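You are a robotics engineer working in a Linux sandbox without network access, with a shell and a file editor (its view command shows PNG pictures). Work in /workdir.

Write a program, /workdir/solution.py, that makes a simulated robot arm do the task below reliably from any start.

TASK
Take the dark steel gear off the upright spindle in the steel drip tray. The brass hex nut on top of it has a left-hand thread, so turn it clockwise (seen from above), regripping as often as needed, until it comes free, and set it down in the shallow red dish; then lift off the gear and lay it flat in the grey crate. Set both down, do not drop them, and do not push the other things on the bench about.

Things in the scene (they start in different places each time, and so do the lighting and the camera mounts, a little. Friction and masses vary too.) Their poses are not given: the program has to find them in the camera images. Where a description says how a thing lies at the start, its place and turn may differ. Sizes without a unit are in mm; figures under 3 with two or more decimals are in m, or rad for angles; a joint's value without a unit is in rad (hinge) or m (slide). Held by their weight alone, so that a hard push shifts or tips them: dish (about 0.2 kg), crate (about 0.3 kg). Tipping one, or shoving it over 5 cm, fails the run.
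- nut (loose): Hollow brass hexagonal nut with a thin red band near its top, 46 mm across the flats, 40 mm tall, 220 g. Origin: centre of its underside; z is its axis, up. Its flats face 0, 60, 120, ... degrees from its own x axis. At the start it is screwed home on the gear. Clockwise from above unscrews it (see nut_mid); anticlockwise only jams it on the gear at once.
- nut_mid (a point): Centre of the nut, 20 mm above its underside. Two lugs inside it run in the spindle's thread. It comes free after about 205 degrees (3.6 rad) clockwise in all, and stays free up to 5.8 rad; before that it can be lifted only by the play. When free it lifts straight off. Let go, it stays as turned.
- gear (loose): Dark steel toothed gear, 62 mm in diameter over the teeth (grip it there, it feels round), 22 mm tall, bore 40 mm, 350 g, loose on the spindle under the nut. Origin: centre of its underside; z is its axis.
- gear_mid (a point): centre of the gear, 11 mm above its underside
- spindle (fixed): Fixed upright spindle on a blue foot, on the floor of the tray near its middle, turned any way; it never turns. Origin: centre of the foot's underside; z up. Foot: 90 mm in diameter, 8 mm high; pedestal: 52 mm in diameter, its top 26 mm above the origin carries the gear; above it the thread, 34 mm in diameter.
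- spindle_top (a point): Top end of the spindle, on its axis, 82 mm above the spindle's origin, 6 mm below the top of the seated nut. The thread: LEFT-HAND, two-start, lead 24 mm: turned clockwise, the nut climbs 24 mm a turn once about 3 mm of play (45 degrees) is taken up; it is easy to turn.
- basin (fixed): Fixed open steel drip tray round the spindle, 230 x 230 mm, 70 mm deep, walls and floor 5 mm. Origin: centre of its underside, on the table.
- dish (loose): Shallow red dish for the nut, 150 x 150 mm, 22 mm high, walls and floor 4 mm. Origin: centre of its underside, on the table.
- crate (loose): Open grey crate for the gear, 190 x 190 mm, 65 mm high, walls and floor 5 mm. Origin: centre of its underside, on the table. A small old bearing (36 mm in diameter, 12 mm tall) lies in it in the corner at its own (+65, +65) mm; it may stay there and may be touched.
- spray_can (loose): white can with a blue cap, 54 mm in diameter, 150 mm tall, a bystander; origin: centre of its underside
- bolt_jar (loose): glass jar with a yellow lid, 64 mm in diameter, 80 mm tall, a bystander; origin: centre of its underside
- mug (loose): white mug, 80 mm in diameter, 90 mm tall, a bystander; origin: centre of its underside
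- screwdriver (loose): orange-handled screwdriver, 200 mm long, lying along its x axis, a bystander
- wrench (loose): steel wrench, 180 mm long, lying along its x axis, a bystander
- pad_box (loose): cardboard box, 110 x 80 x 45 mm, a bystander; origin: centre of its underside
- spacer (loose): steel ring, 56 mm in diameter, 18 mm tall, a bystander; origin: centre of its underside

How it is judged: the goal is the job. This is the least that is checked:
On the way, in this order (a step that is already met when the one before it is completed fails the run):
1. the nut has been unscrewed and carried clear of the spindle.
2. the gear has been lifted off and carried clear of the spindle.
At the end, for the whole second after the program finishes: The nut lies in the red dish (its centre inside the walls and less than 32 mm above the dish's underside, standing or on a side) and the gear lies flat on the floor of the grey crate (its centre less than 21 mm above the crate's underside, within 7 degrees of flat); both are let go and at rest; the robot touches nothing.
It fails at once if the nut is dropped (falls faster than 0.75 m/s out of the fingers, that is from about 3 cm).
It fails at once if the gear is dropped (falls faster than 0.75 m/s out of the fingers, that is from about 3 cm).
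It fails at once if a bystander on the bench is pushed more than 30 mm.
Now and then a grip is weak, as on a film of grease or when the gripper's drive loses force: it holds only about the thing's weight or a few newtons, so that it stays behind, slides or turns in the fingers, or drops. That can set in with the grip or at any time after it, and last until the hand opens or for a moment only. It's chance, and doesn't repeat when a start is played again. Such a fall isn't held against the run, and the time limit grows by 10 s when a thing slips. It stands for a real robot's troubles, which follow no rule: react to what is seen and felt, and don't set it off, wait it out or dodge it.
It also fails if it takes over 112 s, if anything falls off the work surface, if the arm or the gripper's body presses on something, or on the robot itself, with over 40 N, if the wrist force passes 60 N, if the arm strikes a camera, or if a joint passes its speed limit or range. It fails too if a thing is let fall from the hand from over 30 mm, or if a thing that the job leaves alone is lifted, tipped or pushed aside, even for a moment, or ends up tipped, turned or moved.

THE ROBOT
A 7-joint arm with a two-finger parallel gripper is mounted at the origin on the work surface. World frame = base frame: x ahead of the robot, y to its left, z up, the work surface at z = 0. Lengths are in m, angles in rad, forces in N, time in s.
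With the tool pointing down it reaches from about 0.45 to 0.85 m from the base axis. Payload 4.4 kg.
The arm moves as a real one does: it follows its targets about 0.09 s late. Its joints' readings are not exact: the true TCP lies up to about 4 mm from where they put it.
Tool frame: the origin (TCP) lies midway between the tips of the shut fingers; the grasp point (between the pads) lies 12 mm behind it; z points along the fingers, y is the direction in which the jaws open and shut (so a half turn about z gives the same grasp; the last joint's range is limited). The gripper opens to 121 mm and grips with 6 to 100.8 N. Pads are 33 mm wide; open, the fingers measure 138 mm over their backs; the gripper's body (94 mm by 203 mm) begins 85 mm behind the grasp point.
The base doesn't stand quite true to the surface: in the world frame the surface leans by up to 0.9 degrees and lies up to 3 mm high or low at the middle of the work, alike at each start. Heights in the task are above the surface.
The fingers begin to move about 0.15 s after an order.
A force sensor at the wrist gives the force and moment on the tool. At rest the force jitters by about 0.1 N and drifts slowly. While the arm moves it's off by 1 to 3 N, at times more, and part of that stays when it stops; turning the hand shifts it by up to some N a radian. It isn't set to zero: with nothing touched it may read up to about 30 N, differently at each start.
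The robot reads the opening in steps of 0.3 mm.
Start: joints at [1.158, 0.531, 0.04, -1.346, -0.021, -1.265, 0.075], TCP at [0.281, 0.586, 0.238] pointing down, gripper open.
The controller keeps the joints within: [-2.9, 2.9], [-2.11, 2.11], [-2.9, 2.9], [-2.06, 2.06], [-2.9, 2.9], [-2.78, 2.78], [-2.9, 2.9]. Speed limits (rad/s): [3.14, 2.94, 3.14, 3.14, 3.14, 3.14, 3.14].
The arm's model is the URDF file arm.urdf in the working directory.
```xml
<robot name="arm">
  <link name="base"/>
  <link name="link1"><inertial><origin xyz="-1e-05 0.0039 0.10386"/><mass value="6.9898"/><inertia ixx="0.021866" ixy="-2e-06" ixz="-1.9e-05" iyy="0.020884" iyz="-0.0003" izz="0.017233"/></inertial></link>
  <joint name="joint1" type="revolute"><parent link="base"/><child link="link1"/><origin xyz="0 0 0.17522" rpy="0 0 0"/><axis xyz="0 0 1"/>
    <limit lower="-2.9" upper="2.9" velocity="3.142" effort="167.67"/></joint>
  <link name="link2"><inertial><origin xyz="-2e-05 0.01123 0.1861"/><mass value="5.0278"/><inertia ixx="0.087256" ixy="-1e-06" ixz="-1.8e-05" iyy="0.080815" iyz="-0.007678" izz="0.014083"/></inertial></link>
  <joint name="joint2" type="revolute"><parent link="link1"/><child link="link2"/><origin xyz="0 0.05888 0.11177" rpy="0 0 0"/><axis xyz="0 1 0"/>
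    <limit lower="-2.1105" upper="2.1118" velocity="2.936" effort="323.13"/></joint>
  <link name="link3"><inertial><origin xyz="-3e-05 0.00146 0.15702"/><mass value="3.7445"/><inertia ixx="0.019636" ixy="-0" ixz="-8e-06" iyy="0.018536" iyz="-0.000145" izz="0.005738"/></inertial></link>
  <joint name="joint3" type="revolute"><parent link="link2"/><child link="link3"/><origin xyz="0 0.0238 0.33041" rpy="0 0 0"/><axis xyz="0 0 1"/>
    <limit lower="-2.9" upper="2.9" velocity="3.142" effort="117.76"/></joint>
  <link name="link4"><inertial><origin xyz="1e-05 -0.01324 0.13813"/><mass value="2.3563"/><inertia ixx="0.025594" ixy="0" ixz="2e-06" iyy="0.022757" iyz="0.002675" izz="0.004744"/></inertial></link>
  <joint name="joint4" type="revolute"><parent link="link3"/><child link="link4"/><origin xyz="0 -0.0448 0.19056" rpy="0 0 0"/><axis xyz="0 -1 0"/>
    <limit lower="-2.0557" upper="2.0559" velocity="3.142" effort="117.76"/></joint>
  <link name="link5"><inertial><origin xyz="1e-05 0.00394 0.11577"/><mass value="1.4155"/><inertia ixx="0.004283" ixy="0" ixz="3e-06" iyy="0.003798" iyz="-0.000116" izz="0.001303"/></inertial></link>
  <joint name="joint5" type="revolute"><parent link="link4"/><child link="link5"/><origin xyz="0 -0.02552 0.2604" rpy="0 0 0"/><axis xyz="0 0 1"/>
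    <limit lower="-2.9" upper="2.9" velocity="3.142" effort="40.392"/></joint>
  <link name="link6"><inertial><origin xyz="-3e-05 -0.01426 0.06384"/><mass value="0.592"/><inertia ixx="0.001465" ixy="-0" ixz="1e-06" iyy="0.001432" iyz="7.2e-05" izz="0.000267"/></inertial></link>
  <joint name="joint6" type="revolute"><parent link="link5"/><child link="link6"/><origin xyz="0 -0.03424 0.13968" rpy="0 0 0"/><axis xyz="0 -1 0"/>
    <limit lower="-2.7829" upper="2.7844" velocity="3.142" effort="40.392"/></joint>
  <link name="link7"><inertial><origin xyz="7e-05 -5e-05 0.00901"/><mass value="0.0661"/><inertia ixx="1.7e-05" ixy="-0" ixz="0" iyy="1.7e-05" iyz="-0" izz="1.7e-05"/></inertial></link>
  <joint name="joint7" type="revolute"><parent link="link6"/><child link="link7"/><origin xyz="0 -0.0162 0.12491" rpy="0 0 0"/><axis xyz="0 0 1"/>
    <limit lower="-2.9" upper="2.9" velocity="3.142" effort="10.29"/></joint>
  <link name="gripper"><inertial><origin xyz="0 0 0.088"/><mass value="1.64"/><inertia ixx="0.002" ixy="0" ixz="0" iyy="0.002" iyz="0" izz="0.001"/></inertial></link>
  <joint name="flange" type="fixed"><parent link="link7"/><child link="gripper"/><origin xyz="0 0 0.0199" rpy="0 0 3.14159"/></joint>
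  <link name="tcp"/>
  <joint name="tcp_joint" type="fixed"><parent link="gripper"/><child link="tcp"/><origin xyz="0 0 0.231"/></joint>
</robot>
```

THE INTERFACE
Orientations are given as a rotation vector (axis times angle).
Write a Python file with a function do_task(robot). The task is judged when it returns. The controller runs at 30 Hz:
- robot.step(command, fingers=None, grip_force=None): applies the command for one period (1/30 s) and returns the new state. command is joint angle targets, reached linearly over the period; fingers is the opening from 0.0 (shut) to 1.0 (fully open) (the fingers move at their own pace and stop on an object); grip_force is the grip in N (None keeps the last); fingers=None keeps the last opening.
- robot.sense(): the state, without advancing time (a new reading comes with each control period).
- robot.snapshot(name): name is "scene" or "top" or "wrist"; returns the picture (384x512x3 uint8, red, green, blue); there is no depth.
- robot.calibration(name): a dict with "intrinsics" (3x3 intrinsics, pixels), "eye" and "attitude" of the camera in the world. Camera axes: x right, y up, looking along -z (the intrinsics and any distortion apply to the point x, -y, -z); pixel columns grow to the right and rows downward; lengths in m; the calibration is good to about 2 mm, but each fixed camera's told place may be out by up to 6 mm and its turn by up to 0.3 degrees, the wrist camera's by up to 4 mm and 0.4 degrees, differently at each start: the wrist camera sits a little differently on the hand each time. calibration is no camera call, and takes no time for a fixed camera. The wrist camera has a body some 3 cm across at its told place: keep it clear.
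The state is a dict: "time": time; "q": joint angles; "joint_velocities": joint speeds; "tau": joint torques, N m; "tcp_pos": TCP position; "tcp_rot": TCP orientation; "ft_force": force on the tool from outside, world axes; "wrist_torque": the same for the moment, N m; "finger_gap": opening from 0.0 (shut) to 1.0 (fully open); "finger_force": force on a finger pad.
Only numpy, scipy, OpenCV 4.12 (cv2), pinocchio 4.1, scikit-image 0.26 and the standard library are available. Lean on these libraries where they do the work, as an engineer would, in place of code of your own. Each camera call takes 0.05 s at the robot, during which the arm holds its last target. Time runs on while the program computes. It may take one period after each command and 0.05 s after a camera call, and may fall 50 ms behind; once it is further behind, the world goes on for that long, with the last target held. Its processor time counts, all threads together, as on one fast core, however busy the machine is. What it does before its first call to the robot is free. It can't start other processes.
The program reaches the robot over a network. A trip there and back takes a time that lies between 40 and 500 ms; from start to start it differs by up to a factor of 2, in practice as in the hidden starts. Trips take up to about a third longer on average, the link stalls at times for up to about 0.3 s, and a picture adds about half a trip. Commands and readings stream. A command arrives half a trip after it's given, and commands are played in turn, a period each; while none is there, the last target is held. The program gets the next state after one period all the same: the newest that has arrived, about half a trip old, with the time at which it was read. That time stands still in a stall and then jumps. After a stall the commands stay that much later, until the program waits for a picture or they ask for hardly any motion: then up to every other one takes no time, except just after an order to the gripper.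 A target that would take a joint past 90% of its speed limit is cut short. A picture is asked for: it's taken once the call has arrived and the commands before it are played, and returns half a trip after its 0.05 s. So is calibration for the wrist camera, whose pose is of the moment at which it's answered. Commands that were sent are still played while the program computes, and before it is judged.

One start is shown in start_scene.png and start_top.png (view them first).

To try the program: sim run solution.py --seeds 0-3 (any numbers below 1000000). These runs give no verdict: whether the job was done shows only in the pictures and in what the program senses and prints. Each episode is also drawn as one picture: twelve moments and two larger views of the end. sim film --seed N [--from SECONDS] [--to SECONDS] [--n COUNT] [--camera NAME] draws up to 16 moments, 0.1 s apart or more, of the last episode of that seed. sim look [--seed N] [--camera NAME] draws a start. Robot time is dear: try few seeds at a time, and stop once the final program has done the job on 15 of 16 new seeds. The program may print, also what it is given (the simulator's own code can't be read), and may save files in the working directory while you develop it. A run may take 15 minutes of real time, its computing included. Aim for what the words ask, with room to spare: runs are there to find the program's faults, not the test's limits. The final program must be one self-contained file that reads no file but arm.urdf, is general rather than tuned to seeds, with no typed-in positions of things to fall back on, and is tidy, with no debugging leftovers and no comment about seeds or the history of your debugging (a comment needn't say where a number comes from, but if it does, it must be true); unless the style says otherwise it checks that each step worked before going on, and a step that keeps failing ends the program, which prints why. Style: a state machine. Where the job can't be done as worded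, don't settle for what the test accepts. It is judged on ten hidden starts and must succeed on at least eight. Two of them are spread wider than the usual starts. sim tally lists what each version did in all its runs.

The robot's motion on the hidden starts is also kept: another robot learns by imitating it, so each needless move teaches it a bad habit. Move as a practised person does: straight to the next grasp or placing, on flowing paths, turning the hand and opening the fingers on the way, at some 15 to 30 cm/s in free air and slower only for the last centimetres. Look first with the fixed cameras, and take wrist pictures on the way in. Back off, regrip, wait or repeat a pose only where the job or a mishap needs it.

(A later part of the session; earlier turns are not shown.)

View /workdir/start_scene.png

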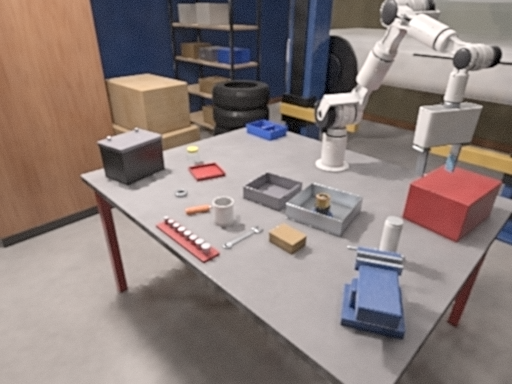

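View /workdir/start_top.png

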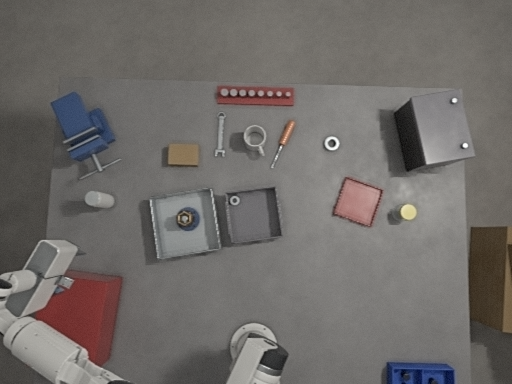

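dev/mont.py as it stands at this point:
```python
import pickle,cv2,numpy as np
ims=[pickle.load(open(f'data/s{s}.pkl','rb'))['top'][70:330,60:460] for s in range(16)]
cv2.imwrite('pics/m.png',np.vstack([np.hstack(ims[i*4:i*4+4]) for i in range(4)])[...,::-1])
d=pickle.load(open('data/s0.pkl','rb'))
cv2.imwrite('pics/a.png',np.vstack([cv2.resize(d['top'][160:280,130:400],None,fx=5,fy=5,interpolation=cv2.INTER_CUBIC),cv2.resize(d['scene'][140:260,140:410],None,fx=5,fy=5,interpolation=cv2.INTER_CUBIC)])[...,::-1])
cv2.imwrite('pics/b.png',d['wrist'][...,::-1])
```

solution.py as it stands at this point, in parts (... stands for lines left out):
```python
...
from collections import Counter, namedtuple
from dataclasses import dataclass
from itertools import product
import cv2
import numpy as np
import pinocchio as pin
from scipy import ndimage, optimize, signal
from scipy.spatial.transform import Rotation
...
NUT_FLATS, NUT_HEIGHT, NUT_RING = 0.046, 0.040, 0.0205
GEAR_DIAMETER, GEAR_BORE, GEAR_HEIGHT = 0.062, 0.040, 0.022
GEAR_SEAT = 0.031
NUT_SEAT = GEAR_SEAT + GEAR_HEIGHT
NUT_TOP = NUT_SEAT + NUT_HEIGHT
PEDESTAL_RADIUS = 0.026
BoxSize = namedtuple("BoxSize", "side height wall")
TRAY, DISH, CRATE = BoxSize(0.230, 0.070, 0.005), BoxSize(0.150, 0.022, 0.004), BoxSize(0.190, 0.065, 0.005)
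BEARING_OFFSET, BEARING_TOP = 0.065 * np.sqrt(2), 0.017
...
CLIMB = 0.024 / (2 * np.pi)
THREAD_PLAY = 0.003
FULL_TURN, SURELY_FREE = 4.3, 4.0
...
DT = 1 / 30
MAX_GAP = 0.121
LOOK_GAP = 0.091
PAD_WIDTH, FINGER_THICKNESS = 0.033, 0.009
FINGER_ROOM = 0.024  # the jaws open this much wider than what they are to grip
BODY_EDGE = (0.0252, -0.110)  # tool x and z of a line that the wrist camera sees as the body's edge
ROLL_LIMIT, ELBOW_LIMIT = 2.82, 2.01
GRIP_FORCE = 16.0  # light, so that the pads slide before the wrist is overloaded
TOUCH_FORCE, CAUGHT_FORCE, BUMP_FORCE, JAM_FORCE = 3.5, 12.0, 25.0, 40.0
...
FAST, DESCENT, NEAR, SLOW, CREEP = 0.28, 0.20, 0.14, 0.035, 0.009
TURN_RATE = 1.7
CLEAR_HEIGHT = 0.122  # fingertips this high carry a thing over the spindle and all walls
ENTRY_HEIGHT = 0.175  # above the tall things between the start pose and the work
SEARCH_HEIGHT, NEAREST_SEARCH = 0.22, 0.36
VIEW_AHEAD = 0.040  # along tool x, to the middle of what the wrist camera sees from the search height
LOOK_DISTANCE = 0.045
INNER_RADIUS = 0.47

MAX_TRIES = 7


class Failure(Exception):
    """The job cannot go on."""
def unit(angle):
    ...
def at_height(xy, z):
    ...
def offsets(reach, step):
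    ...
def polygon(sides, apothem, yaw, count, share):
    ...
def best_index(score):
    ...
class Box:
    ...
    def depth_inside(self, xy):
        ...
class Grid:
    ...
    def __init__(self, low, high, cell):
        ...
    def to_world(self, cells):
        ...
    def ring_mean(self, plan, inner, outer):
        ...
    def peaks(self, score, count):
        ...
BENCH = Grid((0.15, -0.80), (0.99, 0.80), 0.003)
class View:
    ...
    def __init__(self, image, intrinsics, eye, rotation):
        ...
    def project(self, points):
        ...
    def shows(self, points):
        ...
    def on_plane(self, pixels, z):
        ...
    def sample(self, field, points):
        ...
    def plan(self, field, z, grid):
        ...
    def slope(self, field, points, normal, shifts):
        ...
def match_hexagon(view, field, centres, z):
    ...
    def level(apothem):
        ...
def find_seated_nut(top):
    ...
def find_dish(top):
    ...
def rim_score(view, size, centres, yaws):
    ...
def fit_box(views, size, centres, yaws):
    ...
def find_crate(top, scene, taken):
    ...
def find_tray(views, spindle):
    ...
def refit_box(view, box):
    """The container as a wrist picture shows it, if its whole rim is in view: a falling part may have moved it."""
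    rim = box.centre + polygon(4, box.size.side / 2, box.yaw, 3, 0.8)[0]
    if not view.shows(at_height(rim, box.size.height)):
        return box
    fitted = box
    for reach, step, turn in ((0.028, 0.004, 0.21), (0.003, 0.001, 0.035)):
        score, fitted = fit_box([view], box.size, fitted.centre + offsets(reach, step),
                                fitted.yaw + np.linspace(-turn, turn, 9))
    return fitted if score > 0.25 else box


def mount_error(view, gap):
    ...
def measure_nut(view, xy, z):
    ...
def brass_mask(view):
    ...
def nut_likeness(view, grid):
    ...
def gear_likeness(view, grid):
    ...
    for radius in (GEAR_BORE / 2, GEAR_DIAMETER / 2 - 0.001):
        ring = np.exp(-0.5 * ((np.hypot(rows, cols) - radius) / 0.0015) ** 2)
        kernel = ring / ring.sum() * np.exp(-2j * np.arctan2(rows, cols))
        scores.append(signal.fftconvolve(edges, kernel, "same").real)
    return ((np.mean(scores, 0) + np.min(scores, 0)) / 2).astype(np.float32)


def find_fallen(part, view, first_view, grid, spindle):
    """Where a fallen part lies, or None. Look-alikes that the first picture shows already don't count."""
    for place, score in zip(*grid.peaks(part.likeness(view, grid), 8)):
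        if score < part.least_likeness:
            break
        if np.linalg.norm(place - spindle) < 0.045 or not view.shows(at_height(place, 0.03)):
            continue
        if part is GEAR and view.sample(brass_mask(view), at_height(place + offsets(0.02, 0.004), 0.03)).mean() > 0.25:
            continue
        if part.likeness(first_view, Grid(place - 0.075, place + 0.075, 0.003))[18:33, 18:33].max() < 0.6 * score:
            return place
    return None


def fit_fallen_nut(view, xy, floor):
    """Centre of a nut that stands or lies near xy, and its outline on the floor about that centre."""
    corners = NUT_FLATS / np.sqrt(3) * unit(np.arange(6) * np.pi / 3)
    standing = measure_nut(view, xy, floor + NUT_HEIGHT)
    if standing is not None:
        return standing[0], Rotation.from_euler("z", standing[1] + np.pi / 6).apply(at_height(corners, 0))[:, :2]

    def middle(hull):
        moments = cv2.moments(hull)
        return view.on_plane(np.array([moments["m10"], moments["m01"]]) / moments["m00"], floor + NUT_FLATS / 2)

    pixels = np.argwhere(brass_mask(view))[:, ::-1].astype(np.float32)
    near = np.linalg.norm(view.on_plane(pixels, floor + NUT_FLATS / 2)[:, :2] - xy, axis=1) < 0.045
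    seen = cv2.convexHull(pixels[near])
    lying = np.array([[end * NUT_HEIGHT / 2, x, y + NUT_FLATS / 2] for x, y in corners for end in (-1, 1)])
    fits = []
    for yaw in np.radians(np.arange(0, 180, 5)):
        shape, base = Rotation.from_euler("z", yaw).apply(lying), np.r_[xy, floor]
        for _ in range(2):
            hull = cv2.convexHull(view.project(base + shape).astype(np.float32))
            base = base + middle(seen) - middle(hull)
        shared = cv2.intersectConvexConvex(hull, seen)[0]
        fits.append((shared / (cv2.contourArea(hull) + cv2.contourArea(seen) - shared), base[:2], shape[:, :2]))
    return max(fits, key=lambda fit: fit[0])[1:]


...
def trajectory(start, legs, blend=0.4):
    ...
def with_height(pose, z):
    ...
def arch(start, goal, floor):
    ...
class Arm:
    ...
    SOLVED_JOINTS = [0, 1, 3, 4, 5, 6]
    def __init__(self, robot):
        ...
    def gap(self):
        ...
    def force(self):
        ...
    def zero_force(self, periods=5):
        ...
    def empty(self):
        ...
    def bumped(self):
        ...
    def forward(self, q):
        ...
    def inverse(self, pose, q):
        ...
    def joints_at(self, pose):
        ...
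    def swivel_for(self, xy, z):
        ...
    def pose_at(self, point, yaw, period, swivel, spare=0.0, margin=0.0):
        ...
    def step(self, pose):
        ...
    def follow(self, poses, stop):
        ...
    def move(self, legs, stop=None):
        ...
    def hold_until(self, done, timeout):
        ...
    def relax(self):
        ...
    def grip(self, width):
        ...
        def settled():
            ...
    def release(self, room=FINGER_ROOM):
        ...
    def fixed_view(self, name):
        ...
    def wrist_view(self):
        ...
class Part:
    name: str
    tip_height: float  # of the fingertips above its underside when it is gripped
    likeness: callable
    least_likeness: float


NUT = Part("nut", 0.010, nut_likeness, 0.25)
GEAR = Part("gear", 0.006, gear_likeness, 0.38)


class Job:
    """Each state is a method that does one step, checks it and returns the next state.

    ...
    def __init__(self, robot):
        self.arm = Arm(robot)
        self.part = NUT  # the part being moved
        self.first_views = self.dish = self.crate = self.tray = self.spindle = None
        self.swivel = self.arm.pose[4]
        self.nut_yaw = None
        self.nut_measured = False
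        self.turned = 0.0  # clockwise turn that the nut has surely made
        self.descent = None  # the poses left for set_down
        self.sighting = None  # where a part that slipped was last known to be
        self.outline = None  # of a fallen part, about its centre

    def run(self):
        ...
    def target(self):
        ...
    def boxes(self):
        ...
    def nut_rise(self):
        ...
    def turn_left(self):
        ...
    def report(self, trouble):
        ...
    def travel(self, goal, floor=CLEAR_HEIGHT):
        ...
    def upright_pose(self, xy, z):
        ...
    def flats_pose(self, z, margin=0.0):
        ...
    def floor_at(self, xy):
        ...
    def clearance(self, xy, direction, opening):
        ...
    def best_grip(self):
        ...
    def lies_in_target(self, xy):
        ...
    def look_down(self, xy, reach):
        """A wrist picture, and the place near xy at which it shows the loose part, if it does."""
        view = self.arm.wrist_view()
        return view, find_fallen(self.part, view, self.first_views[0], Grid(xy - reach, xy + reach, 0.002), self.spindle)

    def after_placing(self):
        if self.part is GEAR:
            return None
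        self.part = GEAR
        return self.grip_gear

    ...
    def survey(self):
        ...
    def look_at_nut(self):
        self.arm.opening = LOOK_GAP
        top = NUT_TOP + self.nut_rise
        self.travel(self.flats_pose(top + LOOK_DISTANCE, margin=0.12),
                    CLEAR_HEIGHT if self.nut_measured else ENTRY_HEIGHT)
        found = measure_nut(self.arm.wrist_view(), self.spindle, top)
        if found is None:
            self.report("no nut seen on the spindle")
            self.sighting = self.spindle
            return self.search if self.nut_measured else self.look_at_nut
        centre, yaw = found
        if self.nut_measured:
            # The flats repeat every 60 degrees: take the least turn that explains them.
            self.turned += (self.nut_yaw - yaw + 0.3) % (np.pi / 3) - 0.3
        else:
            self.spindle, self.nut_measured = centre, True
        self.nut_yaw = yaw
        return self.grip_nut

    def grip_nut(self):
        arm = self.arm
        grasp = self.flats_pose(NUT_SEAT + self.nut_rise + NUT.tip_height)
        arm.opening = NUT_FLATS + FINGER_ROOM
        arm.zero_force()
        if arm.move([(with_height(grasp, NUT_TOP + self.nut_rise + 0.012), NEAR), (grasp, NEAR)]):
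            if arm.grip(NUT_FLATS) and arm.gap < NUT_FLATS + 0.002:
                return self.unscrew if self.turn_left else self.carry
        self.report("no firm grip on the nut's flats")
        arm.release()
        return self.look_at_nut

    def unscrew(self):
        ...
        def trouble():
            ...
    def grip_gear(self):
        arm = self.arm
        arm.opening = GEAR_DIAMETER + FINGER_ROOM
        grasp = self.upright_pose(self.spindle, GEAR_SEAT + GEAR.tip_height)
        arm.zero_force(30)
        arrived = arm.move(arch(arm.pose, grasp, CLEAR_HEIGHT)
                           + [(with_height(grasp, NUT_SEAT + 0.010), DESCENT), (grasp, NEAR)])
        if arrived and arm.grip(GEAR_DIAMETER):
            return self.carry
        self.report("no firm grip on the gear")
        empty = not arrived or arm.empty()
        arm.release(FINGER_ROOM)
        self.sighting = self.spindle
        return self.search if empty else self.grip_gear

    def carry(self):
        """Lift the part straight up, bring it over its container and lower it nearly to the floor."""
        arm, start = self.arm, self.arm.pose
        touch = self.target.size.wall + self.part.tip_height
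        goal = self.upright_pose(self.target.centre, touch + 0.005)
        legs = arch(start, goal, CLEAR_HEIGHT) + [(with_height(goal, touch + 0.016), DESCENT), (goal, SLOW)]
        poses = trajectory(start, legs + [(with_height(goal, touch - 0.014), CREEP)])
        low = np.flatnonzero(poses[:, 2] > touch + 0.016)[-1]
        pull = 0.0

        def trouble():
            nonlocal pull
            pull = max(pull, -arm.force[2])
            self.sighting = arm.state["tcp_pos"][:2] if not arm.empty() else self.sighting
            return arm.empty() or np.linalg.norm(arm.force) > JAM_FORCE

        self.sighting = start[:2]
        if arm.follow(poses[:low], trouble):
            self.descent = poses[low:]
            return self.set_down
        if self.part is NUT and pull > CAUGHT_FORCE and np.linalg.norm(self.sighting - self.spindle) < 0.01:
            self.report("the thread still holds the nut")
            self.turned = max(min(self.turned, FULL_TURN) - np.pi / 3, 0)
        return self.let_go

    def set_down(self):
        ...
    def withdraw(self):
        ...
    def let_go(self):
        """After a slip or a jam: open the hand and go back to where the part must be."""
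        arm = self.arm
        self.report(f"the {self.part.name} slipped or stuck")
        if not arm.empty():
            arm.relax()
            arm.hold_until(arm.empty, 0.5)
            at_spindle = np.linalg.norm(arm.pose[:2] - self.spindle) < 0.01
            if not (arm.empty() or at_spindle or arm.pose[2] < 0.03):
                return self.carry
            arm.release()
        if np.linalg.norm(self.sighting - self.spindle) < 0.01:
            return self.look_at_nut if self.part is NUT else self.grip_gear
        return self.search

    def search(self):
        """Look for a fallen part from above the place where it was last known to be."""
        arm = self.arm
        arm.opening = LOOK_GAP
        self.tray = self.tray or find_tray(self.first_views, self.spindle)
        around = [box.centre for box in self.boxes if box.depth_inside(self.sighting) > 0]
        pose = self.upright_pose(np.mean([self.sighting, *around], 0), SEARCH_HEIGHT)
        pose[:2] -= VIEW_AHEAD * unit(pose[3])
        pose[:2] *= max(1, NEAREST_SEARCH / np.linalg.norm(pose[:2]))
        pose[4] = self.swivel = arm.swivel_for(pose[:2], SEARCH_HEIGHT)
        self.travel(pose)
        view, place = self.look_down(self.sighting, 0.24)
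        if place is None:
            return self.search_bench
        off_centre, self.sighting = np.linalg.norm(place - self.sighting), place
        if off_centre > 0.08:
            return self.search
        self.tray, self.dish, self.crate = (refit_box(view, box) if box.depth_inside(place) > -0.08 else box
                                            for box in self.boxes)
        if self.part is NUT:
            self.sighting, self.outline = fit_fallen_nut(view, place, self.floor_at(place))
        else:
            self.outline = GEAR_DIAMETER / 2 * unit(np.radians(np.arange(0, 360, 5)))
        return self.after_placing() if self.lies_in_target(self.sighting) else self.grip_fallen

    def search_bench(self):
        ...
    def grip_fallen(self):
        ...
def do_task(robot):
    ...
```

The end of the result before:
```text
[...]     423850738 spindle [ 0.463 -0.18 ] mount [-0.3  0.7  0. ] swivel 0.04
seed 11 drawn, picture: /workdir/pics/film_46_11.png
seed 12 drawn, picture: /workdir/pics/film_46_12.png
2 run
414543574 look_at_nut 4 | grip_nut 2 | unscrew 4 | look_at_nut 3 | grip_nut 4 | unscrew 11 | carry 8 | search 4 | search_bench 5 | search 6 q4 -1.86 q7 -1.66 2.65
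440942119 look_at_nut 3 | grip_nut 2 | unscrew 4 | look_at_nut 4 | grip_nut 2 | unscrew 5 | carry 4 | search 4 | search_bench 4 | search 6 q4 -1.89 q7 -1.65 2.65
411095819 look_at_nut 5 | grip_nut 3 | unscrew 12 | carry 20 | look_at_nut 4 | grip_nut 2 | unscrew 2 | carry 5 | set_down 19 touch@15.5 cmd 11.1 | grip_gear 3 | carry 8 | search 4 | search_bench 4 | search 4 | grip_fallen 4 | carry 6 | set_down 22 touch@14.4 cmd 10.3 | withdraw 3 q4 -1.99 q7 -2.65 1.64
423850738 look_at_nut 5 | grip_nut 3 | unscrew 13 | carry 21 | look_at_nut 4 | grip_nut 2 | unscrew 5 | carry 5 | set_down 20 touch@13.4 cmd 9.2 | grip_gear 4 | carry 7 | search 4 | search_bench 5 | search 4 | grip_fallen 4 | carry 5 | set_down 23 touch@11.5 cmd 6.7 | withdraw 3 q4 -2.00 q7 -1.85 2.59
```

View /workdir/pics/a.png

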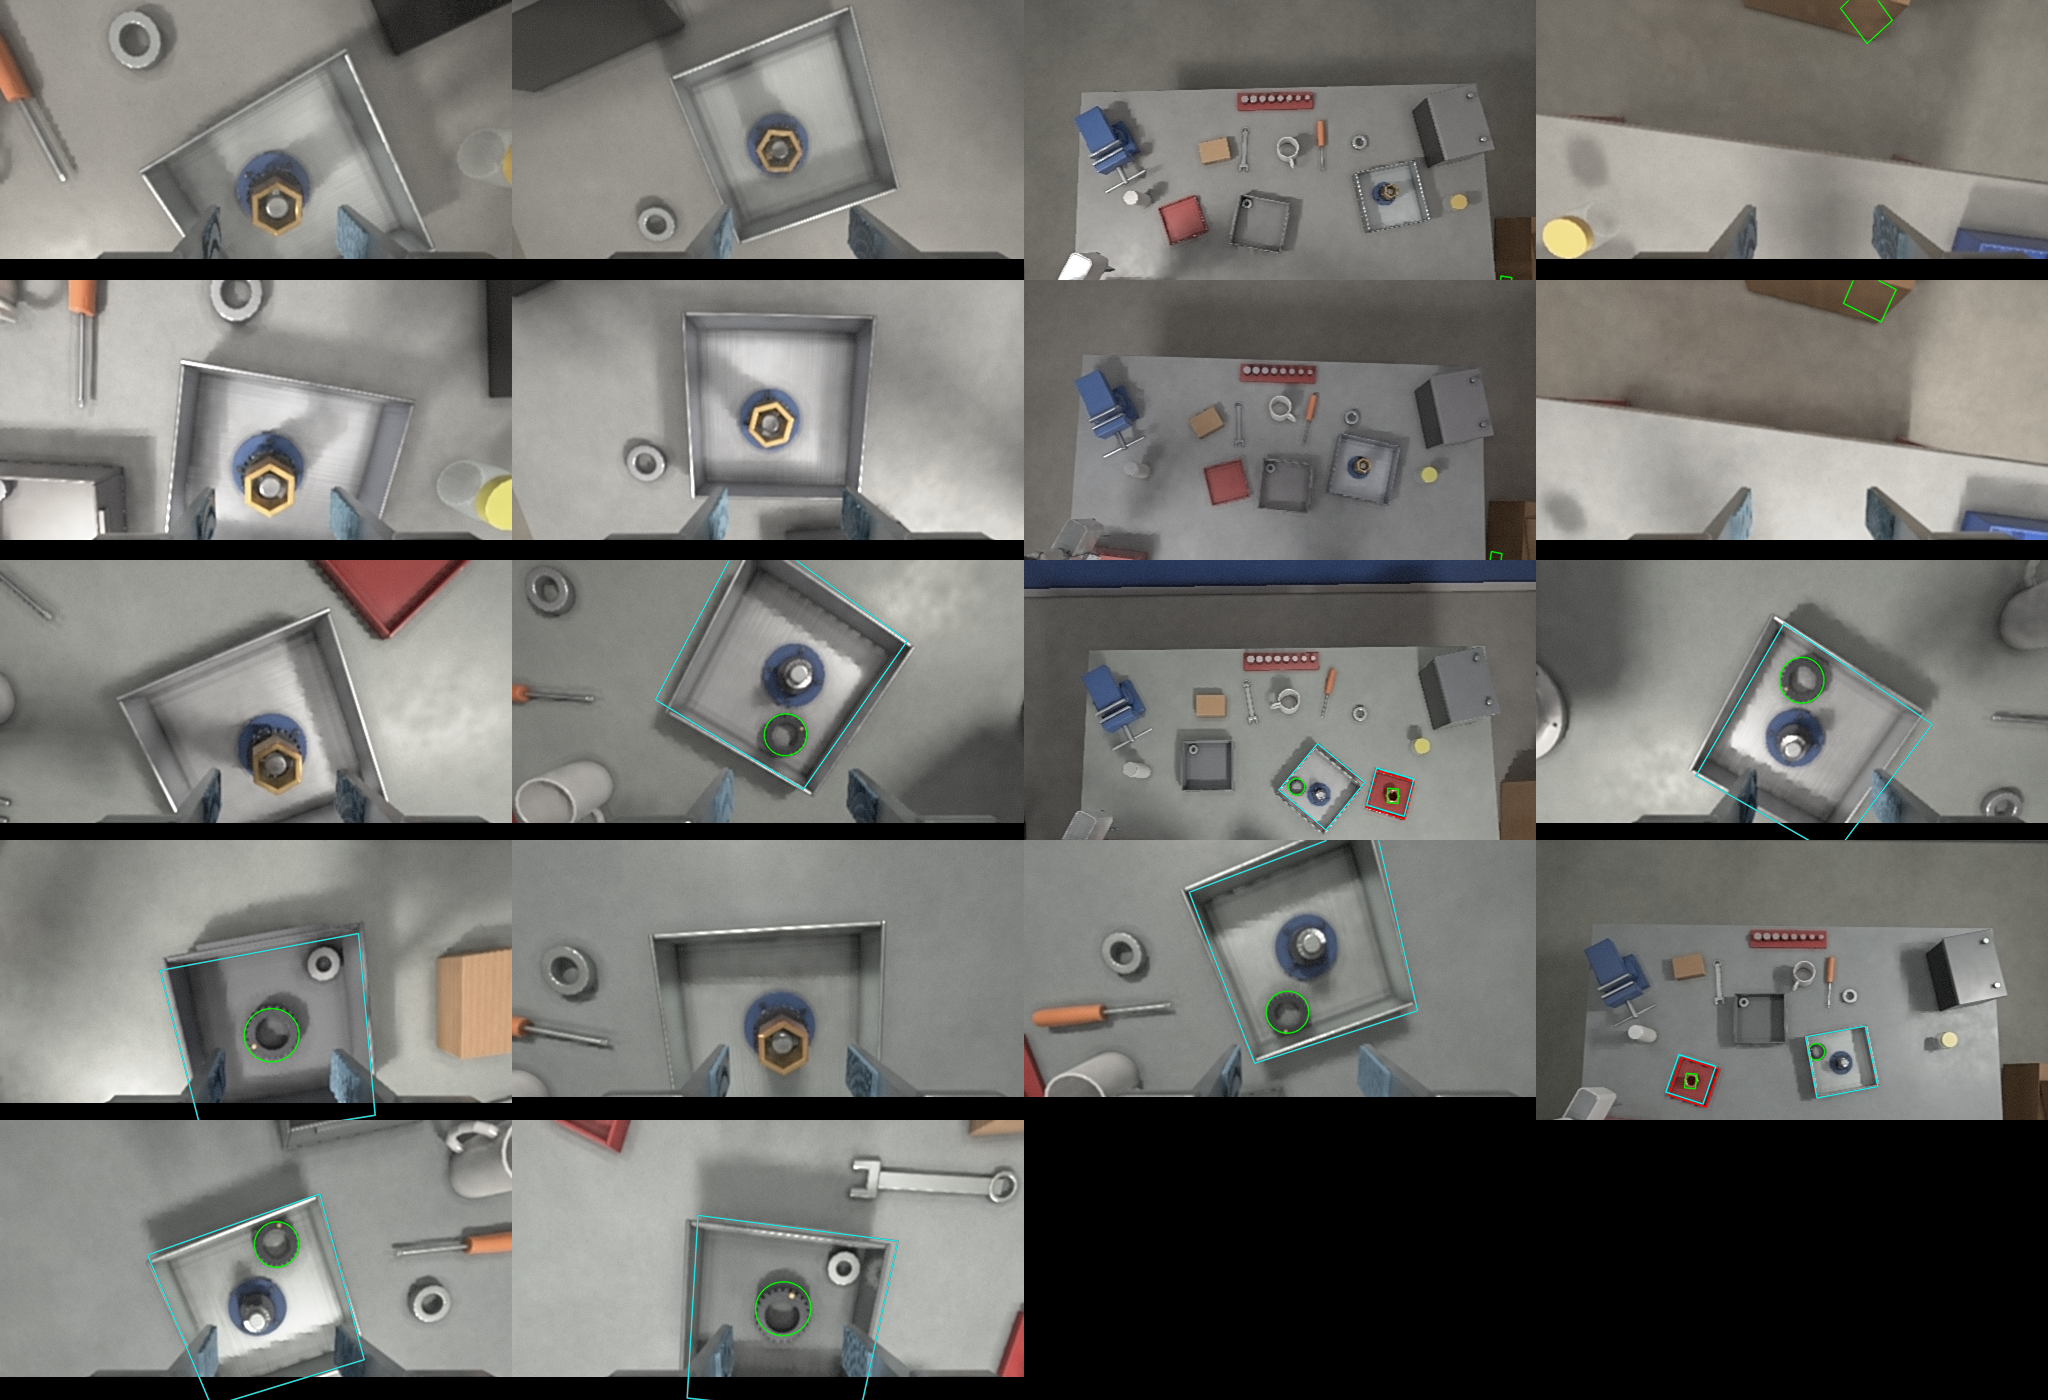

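```bash
cd /workdir; python3 - <<'E'
exec(open('dev/ed.py').read())
between("def find_fallen(","def fit_fallen_nut",'''def shows_brass(view, xy, z):
    return view.sample(brass_mask(view), at_height(xy + offsets(0.02, 0.004), z)).mean() > 0.25


def find_fallen(part, view, first_view, grid, spindle):
    """Where a fallen part lies, or None. Look-alikes that the first picture shows already don't count."""
    likeness = part.likeness(view, grid)
    known = ndimage.maximum_filter(part.likeness(first_view, grid), round(0.045 / grid.cell))
    for place, score in zip(*grid.peaks(np.where(known < 0.6 * likeness, likeness, -1), 8)):
        plausible = (score > part.least_likeness and view.shows(at_height(place, 0.03))
                     and np.linalg.norm(place - spindle) > 0.035 and np.linalg.norm(place) < OUTER_RADIUS)
        if plausible and (part is NUT or not shows_brass(view, place, 0.03)):
            return place
    return None


''')
rep("INNER_RADIUS = 0.47","INNER_RADIUS, OUTER_RADIUS = 0.47, 0.86")
rep("nut_likeness, 0.25)","nut_likeness, 0.30)")
rep("polygon(4, box.size.side / 2, box.yaw, 3, 0.8)[0]","polygon(4, box.size.side / 2, box.yaw, 2, 0.3)[0]")
rep("if its whole rim is in view","if all four sides are in view")
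between("        found = measure_nut(self.arm.wrist_view()","        centre, yaw = found",'''        view = self.arm.wrist_view()
        found = measure_nut(view, self.spindle, top)
        if found is None:
            if not self.nut_measured:
                self.report("the wrist camera does not find the nut")
                return self.look_at_nut
            self.on_spindle = shows_brass(view, self.spindle, top)
            return self.grip_nut if self.on_spindle else self.search
''')
rep("if arm.grip(NUT_FLATS) and arm.gap < NUT_FLATS + 0.002:","if arm.grip(NUT_FLATS) and (arm.gap < NUT_FLATS + 0.002 or not self.turn_left):")
rep('''        empty = not arrived or arm.empty()
        arm.release(FINGER_ROOM)
        self.sighting = self.spindle
        return self.search if empty else self.grip_gear''','''        self.on_spindle, self.sighting = arrived and not arm.empty(), self.spindle
        arm.release()
        return self.at_spindle if self.on_spindle else self.search''')
rep("        self.sighting = start[:2]\n","        self.sighting, self.on_spindle = start[:2], np.linalg.norm(start[:2] - self.spindle) < 0.01\n")
rep('''        if self.part is NUT and pull > CAUGHT_FORCE and np.linalg.norm(self.sighting - self.spindle) < 0.01:''','''        self.on_spindle &= np.linalg.norm(self.sighting - self.spindle) < 0.10
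        if self.part is NUT and self.on_spindle and pull > CAUGHT_FORCE:''')
rep("            self.descent = poses[low:]\n","            self.descent, self.on_spindle = poses[low:], False\n")
rep('''        if np.linalg.norm(self.sighting - self.spindle) < 0.01:
            return self.look_at_nut if self.part is NUT else self.grip_gear
        return self.search''','''        return self.at_spindle if np.linalg.norm(self.sighting - self.spindle) < 0.015 else self.search''')
rep("            return self.search_bench\n","            return self.at_spindle if self.on_spindle else self.search_bench\n")
rep("    @property\n    def boxes","    @property\n    def at_spindle(self):\n        return self.look_at_nut if self.part is NUT else self.grip_gear\n\n    @property\n    def boxes")
rep("        self.descent = None","        self.on_spindle = True  # whether the part may still be there\n        self.descent = None")
rep("            at_spindle = np.linalg.norm(arm.pose[:2] - self.spindle) < 0.01\n            if not (arm.empty() or at_spindle or arm.pose[2] < 0.03):","            threaded = np.linalg.norm(arm.pose[:2] - self.spindle) < 0.01\n            if not (arm.empty() or threaded or arm.pose[2] < 0.03):")
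save()
E
cat > dev/t8.py <<'E'
import sys,pickle,time,glob; sys.path.insert(0,'.')
from solution import *
out=[]
for s in range(16):
    d=pickle.load(open(f'data/s{s}.pkl','rb'))
    top,sc=[View(d[n],d[n+'_cal']['intrinsics'],d[n+'_cal']['eye'],Rotation.from_rotvec(d[n+'_cal']['attitude']).as_matrix()) for n in('top','scene')]
    n=find_seated_nut(top)[0];g=Grid(n-.2,n+.2001,.001);im=top.plan(d['top'],.07,g)
    for vs,col in(([top,sc],(255,0,0)),([top],(0,255,0))):
        b=find_tray(vs,n)
        cv2.polylines(im,[((b.centre+.225/2**.5*unit(b.yaw+np.pi/4+np.arange(4)*np.pi/2)-g.origin)/.001).astype(np.int32)],True,col)
    out.append(im)
cv2.imwrite('pics/a.png',np.vstack([np.hstack(out[i*4:i*4+4]) for i in range(4)])[...,::-1])
E
python3 dev/t8.py
```

View /workdir/pics/a.png

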